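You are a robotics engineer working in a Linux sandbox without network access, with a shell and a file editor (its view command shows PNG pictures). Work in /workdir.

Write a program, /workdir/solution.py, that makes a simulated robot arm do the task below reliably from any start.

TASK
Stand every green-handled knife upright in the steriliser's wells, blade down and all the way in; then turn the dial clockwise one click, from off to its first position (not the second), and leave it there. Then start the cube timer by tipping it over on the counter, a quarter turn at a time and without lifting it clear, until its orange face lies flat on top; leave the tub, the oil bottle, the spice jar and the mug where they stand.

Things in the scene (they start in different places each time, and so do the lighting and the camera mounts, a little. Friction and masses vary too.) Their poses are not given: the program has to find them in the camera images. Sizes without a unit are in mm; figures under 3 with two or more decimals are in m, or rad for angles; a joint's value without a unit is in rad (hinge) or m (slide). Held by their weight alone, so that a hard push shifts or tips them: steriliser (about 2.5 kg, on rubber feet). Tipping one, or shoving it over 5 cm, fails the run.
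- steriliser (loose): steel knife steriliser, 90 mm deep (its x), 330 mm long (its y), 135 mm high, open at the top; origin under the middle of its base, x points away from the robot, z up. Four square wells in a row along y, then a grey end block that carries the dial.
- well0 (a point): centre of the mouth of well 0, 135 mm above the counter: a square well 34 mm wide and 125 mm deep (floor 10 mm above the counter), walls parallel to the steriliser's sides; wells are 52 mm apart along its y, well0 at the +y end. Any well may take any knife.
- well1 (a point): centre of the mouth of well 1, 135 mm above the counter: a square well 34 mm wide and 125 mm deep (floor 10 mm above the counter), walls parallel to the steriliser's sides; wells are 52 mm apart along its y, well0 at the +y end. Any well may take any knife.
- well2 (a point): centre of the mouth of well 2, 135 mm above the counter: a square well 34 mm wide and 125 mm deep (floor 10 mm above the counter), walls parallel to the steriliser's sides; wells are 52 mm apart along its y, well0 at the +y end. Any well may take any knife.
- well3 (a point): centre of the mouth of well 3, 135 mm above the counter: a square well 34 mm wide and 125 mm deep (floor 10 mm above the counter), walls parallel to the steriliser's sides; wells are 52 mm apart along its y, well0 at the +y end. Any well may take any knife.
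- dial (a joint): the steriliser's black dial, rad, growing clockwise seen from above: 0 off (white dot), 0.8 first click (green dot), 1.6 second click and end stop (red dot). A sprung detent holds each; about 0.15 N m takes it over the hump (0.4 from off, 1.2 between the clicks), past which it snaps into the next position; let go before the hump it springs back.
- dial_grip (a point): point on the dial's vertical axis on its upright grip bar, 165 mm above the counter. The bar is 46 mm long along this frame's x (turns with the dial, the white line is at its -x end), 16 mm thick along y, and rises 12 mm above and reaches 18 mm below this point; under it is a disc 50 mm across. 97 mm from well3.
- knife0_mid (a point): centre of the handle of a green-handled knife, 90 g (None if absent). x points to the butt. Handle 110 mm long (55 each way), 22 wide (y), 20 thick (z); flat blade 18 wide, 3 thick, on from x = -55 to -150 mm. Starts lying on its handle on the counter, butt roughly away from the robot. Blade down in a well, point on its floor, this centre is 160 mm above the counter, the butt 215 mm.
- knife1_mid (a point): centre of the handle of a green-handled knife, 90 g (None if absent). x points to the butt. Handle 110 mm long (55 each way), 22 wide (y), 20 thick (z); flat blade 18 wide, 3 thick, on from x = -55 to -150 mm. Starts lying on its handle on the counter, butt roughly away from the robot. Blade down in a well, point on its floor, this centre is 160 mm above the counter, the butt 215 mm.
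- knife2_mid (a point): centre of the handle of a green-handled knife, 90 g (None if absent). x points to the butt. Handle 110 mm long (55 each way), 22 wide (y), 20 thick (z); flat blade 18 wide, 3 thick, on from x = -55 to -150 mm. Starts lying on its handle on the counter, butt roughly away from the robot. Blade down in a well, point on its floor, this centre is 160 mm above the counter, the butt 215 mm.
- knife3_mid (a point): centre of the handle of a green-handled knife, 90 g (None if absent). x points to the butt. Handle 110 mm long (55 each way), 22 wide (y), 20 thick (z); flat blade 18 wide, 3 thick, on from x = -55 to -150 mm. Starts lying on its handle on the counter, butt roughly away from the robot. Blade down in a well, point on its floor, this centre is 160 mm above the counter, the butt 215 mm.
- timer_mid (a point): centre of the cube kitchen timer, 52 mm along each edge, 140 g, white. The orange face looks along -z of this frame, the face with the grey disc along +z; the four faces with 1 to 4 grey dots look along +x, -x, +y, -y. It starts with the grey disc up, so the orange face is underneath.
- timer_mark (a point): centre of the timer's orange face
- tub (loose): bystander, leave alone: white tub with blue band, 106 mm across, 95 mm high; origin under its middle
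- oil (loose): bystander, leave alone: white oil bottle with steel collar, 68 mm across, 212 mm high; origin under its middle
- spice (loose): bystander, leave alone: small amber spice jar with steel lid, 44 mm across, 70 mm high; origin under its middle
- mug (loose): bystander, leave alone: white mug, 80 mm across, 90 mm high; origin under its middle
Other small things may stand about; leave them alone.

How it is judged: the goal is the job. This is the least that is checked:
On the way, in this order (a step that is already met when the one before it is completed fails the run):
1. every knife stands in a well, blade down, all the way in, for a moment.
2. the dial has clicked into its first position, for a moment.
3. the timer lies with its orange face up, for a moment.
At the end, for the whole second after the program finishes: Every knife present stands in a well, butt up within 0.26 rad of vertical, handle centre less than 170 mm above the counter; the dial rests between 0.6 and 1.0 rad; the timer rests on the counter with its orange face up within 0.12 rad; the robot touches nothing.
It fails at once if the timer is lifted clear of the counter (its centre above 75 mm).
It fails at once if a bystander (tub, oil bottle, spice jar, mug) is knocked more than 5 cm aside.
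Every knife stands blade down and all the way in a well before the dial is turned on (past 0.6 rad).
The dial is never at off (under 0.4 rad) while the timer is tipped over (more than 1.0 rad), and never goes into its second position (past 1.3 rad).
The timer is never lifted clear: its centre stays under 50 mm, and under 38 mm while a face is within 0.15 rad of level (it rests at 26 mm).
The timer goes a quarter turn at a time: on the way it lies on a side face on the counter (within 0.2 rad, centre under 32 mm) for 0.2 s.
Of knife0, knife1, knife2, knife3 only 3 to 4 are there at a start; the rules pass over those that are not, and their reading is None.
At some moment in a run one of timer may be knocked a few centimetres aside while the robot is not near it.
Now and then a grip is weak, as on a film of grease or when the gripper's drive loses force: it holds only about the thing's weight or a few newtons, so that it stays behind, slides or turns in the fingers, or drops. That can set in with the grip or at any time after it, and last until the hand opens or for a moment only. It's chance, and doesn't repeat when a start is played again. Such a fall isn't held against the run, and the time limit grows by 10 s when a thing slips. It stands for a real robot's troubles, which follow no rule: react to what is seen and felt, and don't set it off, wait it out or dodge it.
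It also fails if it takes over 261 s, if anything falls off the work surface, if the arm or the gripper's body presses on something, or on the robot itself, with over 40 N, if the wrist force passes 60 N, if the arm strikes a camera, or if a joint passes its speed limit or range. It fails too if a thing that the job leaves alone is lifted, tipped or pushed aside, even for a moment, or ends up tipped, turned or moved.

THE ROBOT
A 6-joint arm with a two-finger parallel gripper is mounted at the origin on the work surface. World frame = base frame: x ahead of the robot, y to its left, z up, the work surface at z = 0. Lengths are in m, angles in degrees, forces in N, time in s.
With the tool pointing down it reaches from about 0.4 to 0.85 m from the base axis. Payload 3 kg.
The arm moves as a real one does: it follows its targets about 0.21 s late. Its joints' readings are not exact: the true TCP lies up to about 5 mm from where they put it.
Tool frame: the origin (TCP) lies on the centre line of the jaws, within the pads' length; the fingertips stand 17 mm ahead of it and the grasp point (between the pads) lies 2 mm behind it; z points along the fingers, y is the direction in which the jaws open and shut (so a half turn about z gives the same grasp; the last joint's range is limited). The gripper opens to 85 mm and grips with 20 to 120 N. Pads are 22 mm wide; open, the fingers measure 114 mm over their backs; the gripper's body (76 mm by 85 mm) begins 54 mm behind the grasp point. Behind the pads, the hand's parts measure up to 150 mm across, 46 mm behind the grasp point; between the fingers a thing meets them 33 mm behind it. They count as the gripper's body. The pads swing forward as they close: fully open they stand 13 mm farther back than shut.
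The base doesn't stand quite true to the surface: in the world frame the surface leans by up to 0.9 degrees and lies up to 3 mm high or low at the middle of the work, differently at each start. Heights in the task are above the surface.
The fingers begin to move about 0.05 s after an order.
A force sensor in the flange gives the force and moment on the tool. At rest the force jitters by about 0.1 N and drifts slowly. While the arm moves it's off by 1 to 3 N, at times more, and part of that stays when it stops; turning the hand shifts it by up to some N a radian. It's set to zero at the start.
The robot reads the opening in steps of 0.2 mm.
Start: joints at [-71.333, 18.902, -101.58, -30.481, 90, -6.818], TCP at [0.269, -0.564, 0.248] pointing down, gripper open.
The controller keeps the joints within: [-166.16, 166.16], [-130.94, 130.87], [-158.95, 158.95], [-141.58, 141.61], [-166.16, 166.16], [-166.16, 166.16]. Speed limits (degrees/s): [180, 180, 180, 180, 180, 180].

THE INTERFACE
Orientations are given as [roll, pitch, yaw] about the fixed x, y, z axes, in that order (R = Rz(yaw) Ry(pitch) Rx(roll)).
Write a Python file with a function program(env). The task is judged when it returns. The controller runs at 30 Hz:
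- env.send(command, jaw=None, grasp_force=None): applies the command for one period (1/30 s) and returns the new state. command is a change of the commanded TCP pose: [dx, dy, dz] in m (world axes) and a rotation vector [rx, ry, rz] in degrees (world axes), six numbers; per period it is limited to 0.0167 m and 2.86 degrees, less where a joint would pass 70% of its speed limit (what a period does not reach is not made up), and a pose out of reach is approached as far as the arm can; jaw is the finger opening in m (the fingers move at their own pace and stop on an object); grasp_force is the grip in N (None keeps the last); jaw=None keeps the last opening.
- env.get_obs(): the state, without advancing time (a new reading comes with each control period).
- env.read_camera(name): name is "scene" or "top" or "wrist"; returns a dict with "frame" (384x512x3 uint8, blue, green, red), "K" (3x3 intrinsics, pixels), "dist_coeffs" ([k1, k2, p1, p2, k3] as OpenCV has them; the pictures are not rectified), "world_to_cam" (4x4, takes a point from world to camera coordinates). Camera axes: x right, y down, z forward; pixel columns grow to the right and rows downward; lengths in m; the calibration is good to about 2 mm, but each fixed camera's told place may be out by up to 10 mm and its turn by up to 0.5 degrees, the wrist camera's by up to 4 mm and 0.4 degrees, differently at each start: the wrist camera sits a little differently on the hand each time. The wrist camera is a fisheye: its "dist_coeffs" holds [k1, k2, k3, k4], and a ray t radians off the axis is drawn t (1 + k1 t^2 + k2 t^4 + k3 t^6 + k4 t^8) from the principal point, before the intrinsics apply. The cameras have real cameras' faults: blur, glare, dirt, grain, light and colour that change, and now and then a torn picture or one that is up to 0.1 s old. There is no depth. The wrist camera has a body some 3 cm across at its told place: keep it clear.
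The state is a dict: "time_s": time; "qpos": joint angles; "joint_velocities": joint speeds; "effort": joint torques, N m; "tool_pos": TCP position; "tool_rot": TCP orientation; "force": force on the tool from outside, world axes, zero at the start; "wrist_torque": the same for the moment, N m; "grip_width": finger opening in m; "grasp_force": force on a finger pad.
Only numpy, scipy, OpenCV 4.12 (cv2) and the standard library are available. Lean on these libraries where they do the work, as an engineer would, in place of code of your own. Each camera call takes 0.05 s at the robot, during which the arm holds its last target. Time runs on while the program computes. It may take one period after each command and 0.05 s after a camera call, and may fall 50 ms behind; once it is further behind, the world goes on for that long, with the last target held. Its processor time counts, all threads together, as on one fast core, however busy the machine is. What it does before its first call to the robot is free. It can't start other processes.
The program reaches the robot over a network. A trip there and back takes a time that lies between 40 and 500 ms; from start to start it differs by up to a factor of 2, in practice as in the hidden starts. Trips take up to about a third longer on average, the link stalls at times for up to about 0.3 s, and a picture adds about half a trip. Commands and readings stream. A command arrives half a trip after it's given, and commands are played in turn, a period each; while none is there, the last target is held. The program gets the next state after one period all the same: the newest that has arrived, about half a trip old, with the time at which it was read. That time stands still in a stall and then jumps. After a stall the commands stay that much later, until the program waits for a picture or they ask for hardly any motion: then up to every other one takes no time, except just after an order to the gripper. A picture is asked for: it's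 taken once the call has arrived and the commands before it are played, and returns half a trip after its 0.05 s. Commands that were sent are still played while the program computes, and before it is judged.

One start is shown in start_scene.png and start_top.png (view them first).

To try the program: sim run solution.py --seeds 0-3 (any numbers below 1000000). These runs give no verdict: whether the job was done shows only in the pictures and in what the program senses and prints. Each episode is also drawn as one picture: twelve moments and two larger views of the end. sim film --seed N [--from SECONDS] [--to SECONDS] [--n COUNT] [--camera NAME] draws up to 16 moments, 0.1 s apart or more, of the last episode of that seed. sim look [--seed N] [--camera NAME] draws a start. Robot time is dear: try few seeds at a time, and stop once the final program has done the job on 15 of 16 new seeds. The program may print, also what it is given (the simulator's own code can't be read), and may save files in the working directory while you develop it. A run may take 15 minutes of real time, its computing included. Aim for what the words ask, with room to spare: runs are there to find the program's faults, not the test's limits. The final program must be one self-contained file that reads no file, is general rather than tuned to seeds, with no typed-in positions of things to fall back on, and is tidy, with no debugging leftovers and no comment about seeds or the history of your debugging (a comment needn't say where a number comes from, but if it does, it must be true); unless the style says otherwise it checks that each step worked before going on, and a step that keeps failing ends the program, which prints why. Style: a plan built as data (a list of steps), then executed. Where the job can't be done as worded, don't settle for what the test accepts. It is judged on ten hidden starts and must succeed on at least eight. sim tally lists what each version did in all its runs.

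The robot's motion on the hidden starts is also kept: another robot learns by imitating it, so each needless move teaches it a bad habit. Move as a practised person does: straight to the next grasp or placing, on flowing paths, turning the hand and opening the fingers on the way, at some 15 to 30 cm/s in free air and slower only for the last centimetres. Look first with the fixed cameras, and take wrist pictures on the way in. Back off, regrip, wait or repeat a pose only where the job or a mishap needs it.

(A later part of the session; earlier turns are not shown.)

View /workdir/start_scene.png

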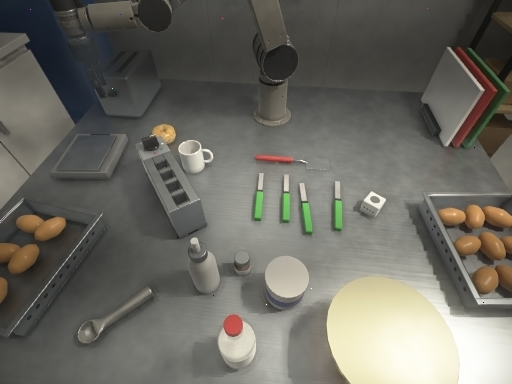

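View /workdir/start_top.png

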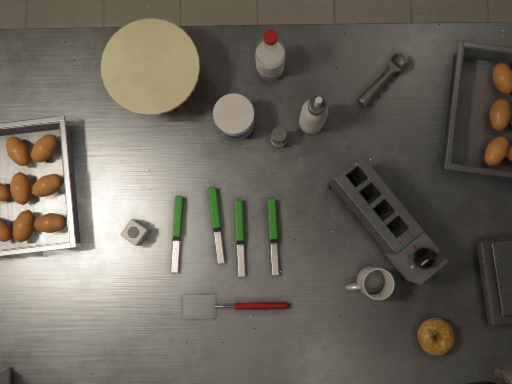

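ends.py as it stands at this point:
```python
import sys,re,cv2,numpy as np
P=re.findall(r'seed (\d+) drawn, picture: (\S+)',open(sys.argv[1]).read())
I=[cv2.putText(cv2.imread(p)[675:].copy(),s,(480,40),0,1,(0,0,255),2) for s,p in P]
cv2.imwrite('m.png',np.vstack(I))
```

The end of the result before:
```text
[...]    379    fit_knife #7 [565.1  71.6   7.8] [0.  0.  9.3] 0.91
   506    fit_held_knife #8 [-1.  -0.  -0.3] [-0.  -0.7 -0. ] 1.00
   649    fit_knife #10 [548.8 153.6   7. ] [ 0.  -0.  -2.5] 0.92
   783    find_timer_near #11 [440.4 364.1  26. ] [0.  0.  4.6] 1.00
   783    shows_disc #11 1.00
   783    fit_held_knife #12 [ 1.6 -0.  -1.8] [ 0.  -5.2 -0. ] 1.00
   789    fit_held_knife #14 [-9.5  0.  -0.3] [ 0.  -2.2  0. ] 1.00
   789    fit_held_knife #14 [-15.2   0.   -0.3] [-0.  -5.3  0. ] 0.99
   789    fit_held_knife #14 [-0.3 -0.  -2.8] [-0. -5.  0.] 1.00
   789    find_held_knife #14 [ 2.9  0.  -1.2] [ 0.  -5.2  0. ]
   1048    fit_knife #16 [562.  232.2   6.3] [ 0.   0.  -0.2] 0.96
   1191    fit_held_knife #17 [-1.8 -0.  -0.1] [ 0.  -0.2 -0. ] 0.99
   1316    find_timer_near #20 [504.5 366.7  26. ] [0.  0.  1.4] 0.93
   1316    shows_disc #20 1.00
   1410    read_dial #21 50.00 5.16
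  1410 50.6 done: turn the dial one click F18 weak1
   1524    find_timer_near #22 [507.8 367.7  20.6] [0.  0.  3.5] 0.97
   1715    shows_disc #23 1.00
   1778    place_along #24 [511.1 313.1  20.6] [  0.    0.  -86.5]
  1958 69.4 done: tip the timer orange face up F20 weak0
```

```bash
cd /workdir && md5sum solution.py; sed -i 's/^cv2.imwrite.*/cv2.imwrite("m.png",cv2.resize(np.vstack(I),None,fx=.8,fy=.8,interpolation=cv2.INTER_AREA))/' ends.py; sim run solution.py --seeds 120-123 > g1.log 2>&1; grep -v "done: \|printed\|drawn" g1.log; python3 ends.py g1.log
```

View /workdir/m.png

```text
48eb7dc788a8da4cf726fd6ae12005ea  solution.py
seed 120: ran (60.74 s, 0.88 s of it while the program computed)
  peaks (forces smoothed over 0.04 s; joint_speed as a share of its limit): {'wrist_N': 16.58, 'joint_speed': 0.55}
    the job is done
seed 121: ran (71.14 s, 0.79 s of it while the program computed)
  peaks (forces smoothed over 0.04 s; joint_speed as a share of its limit): {'wrist_N': 24.4, 'joint_speed': 0.56}
    the job is done
seed 122: ran (57.23 s, 0.75 s of it while the program computed)
  peaks (forces smoothed over 0.04 s; joint_speed as a share of its limit): {'wrist_N': 32.13, 'joint_speed': 0.55}
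    the job is done
seed 123: ran (67.08 s, 0.8 s of it while the program computed)
  peaks (forces smoothed over 0.04 s; joint_speed as a share of its limit): {'wrist_N': 23.88, 'joint_speed': 0.55}
    the job is done
4 run
```

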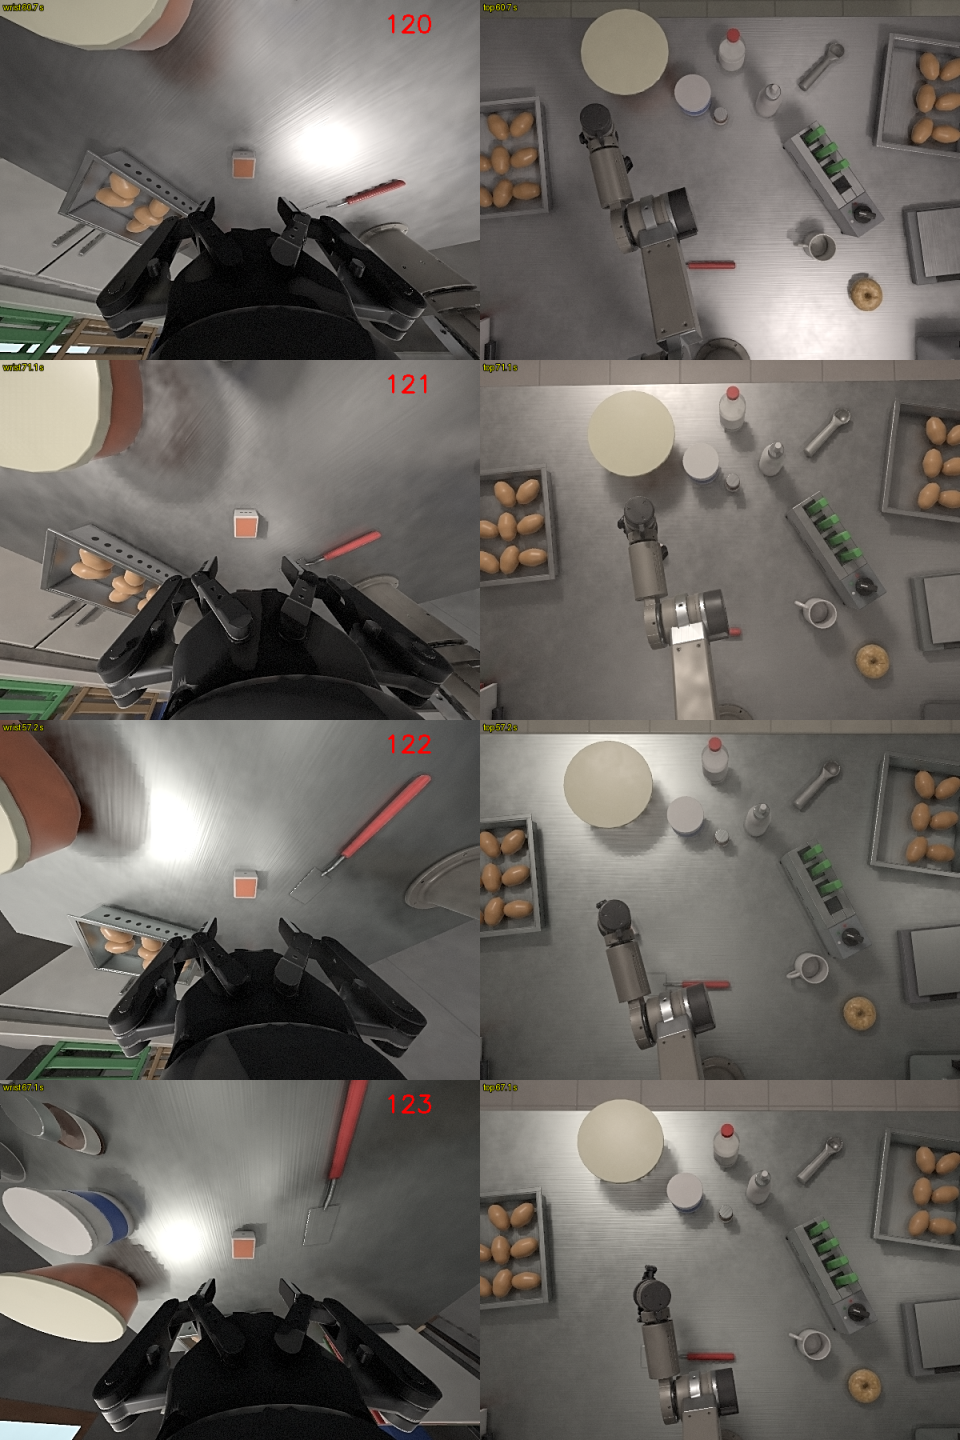

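```bash
cd /workdir && sim run solution.py --seeds 124-127 > g2.log 2>&1; grep -v "done: \|printed\|drawn" g2.log; python3 ends.py g2.log
```

View /workdir/m.png

```text
seed 124: ran (55.48 s, 0.64 s of it while the program computed)
  peaks (forces smoothed over 0.04 s; joint_speed as a share of its limit): {'wrist_N': 26.53, 'joint_speed': 0.55}
    the job is done
seed 125: ran (56.96 s, 0.8 s of it while the program computed)
  peaks (forces smoothed over 0.04 s; joint_speed as a share of its limit): {'wrist_N': 19.73, 'joint_speed': 0.55}
    the job is done
seed 126: ran (67.23 s, 0.77 s of it while the program computed)
  peaks (forces smoothed over 0.04 s; joint_speed as a share of its limit): {'wrist_N': 21.27, 'joint_speed': 0.56}
    the job is done
seed 127: ran (58.03 s, 0.68 s of it while the program computed)
  peaks (forces smoothed over 0.04 s; joint_speed as a share of its limit): {'wrist_N': 21.74, 'joint_speed': 0.55}
    the job is done
4 run
```

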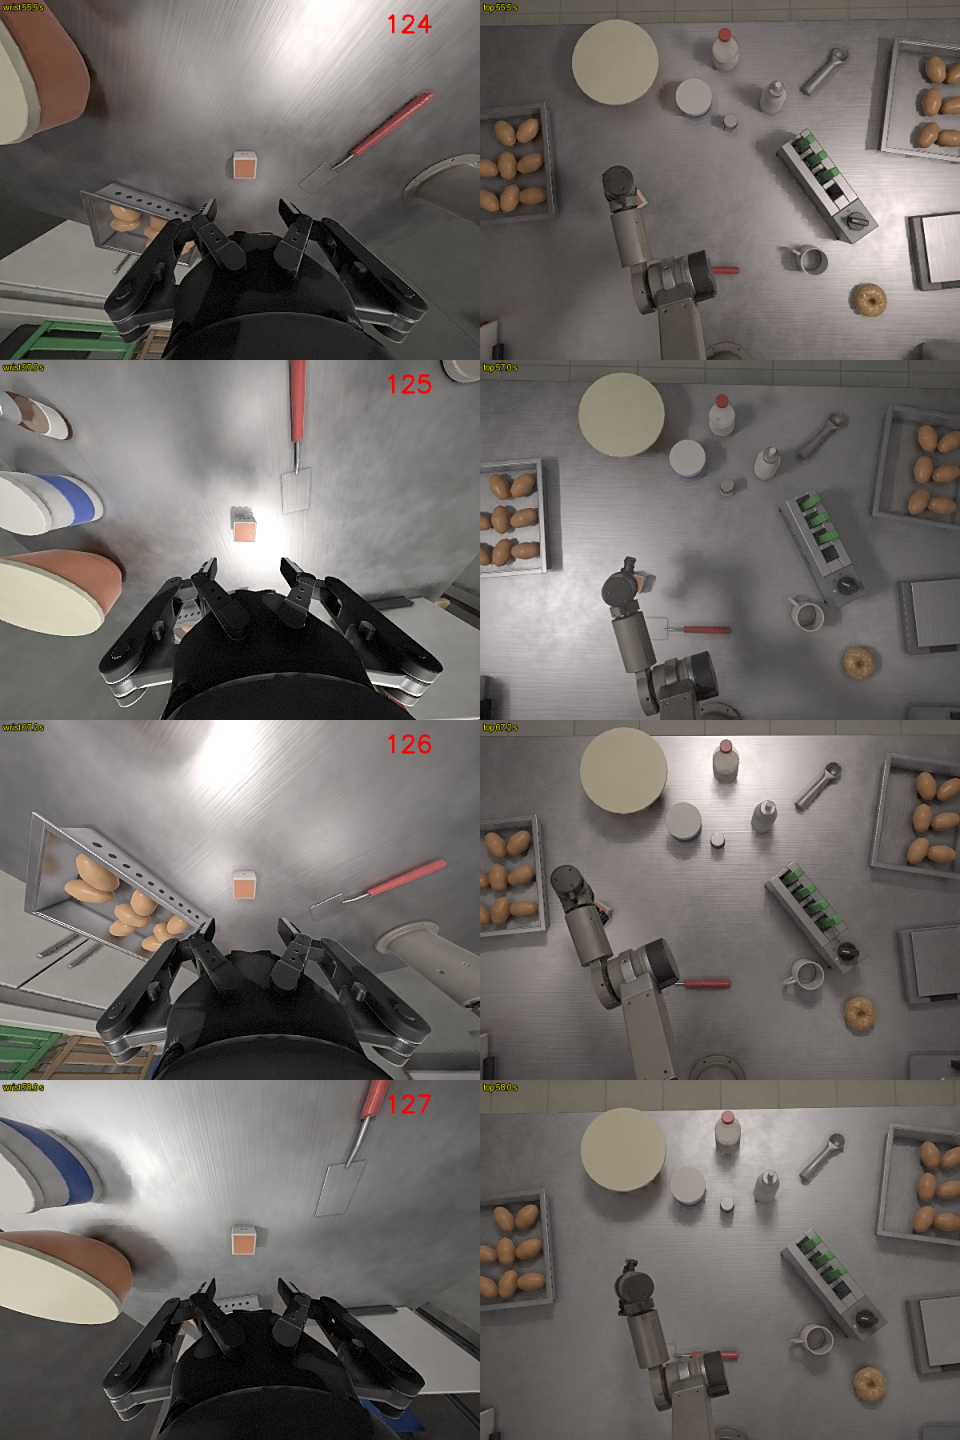

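```bash
cd /workdir && sim run solution.py --seeds 128-131 > g3.log 2>&1; grep -v "done: \|printed\|drawn" g3.log; python3 ends.py g3.log
```

View /workdir/m.png

```text
seed 128: ran (60.47 s, 0.72 s of it while the program computed)
  peaks (forces smoothed over 0.04 s; joint_speed as a share of its limit): {'wrist_N': 23.87, 'joint_speed': 0.55}
    failed: stand knife 3 in a well: the knife slipped out of the fingers
    the job is done
seed 129: ran (71.27 s, 0.73 s of it while the program computed)
  peaks (forces smoothed over 0.04 s; joint_speed as a share of its limit): {'wrist_N': 19.0, 'joint_speed': 0.55}
    failed: stand knife 3 in a well: the knife slipped out of the fingers
    the job is done
seed 130: ran (56.57 s, 0.71 s of it while the program computed)
  peaks (forces smoothed over 0.04 s; joint_speed as a share of its limit): {'wrist_N': 30.87, 'joint_speed': 0.55}
    the job is done
seed 131: ran (66.15 s, 0.81 s of it while the program computed)
  peaks (forces smoothed over 0.04 s; joint_speed as a share of its limit): {'wrist_N': 20.16, 'joint_speed': 0.55}
    the job is done
4 run
```

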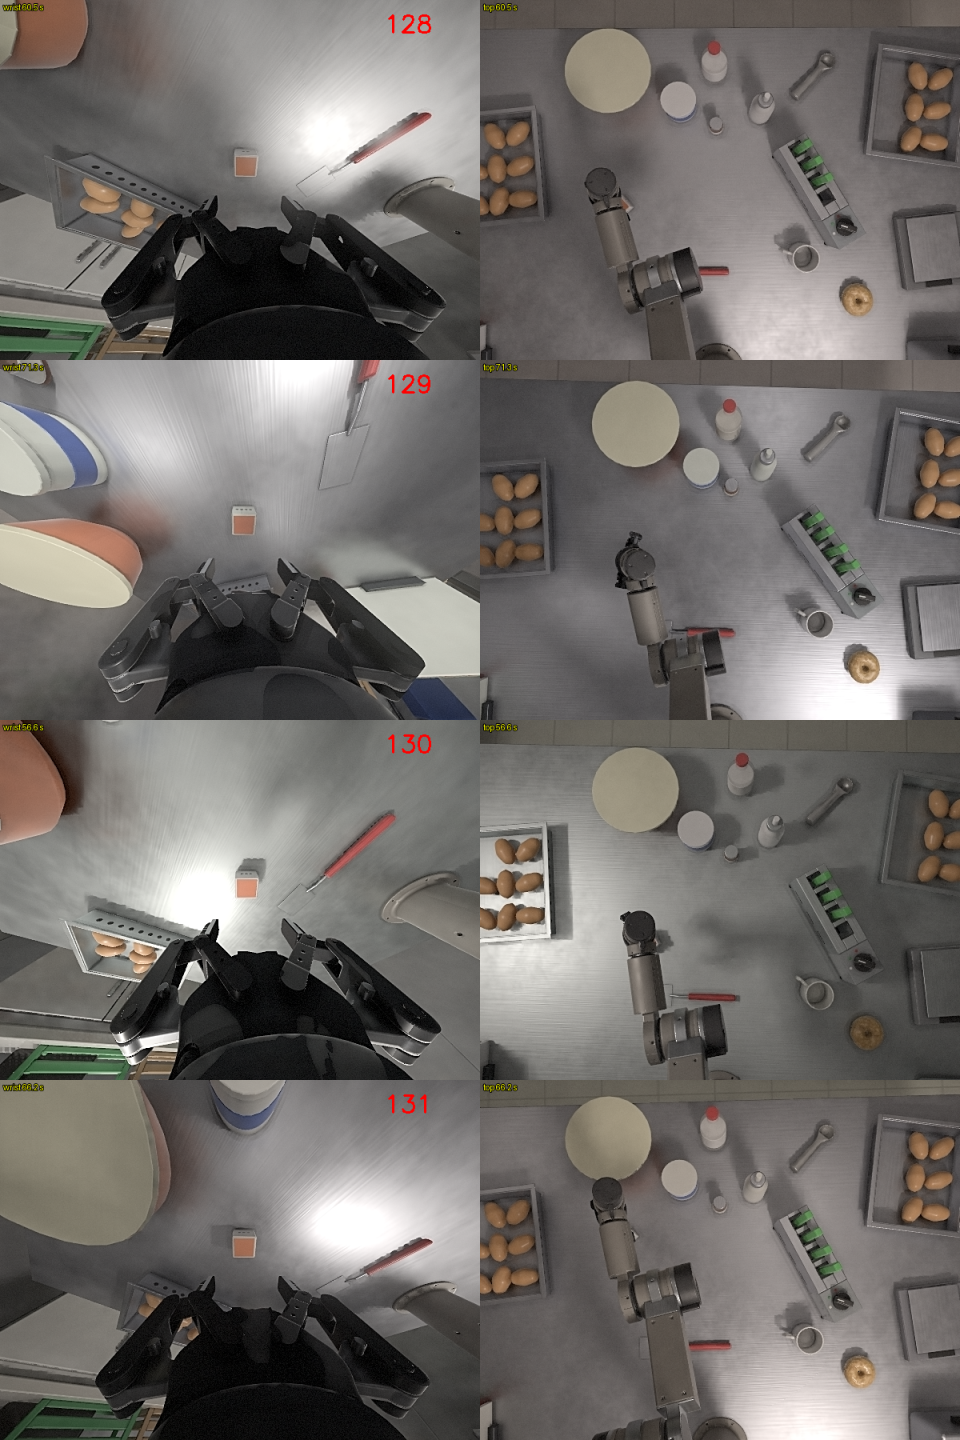

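```bash
cd /workdir && sim run solution.py --seeds 132-135 > g4.log 2>&1; grep -v "done: \|printed\|drawn" g4.log; python3 ends.py g4.log; sim tally | tail -12; md5sum solution.py; cat g?.log > all.log; python3 - <<'E'
import re,cv2,numpy as np
P=re.findall(r'seed (\d+) drawn, picture: (\S+)',open('all.log').read())
I=[cv2.putText(cv2.resize(cv2.imread(p)[815:1015,945:1125],None,fx=2.2,fy=2.2,interpolation=cv2.INTER_CUBIC),s,(5,25),0,.8,(0,0,255),2) for s,p in P]
cv2.imwrite('m2.png',np.vstack([np.hstack(I[k:k+4]) for k in range(0,16,4)]))
E
```

View /workdir/m.png

View /workdir/m2.png

```text
seed 132: ran (69.27 s, 0.78 s of it while the program computed)
  peaks (forces smoothed over 0.04 s; joint_speed as a share of its limit): {'wrist_N': 24.17, 'joint_speed': 0.56}
    failed: stand knife 3 in a well: the knife slipped out of the fingers
    the job is done
seed 133: ran (60.09 s, 0.86 s of it while the program computed)
  peaks (forces smoothed over 0.04 s; joint_speed as a share of its limit): {'wrist_N': 22.02, 'joint_speed': 0.55}
    failed: tip the timer onto its side: the wrist camera cannot make out the grey disc on the timer's side
    the job is done
seed 134: ran (66.3 s, 0.84 s of it while the program computed)
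  peaks (forces smoothed over 0.04 s; joint_speed as a share of its limit): {'wrist_N': 15.01, 'joint_speed': 0.55}
    the job is done
seed 135: ran (56.61 s, 0.74 s of it while the program computed)
  peaks (forces smoothed over 0.04 s; joint_speed as a share of its limit): {'wrist_N': 23.23, 'joint_speed': 0.56}
    the job is done
4 run
version 11, dev.py: 8 runs, on seeds 12-19; peak wrist force 27 N, highest fall 13 mm, largest shift of a thing to be left alone 0 mm
version 12, dev.py: 4 runs, on seeds 20-23; peak wrist force 36 N, highest fall 6 mm, largest shift of a thing to be left alone 0 mm
version 13, dev.py: 6 runs, on seeds 22-27; peak wrist force 41 N, highest fall 10 mm, largest shift of a thing to be left alone 0 mm
version 14, dev.py: 4 runs, on seeds 24-27; peak wrist force 29 N, highest fall 10 mm, largest shift of a thing to be left alone 0 mm
version 15, dev.py: 5 runs, on seeds 28-32; peak wrist force 46 N, highest fall 4 mm, largest shift of a thing to be left alone 0 mm
version 16, dev.py: 6 runs, on seeds 32-36,100; peak wrist force 28 N, highest fall 11 mm, largest shift of a thing to be left alone 0 mm
version 17, solution.py: 4 runs, on seeds 100-103; peak wrist force 41 N, highest fall 13 mm, largest shift of a thing to be left alone 0 mm
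version 18, dev.py: 2 runs, on seeds 37-38; peak wrist force 28 N, highest fall 6 mm, largest shift of a thing to be left alone 0 mm
version 19, solution.py: 12 runs, on seeds 104-115; peak wrist force 38 N, highest fall 7 mm, largest shift of a thing to be left alone 0 mm
version 20, dev.py: 1 runs, on seeds 114; peak wrist force 34 N, highest fall 70 mm, largest shift of a thing to be left alone 0 mm
version 21, dev.py: 1 runs, on seeds 114; peak wrist force 22 N, highest fall 2 mm, largest shift of a thing to be left alone 0 mm
version 22, solution.py as it stands: 16 runs, on seeds 120-135; peak wrist force 32 N, highest fall 7 mm, largest shift of a thing to be left alone 0 mm
48eb7dc788a8da4cf726fd6ae12005ea  solution.py
```

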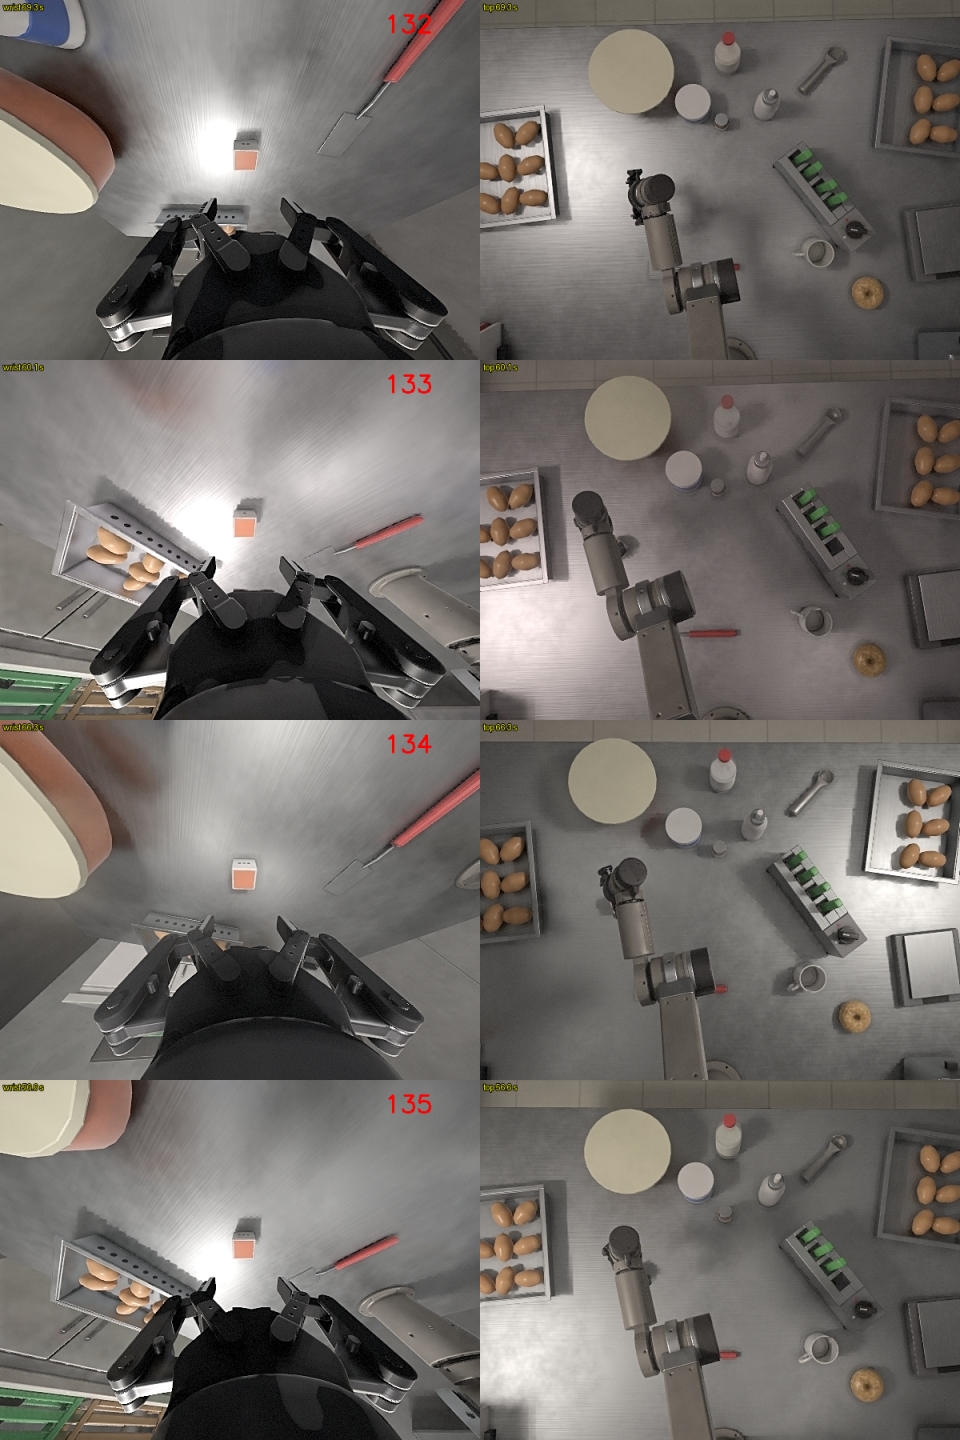

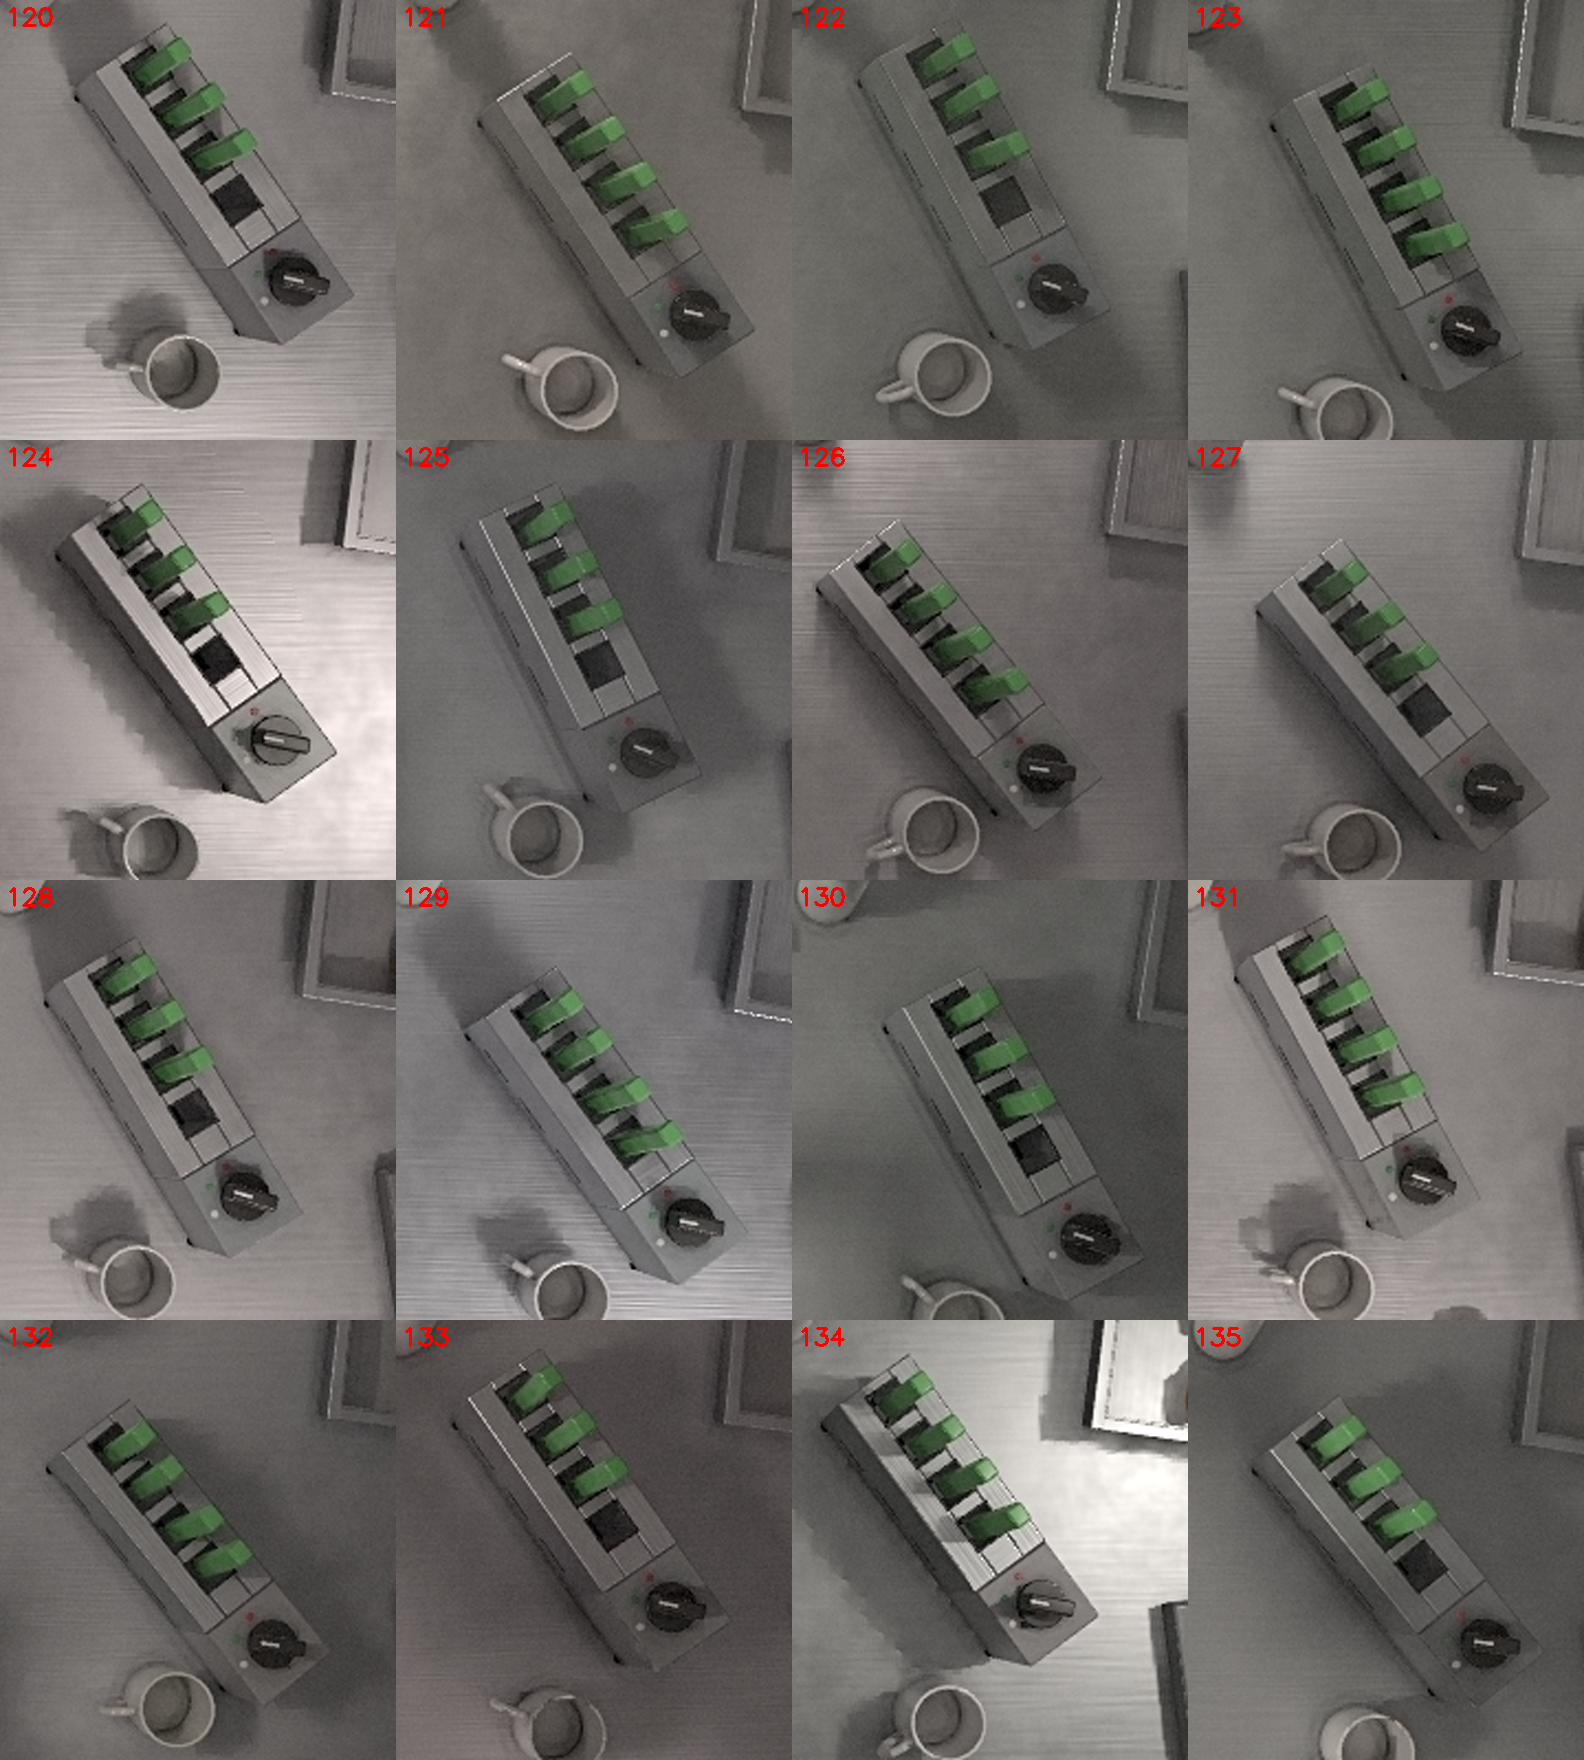

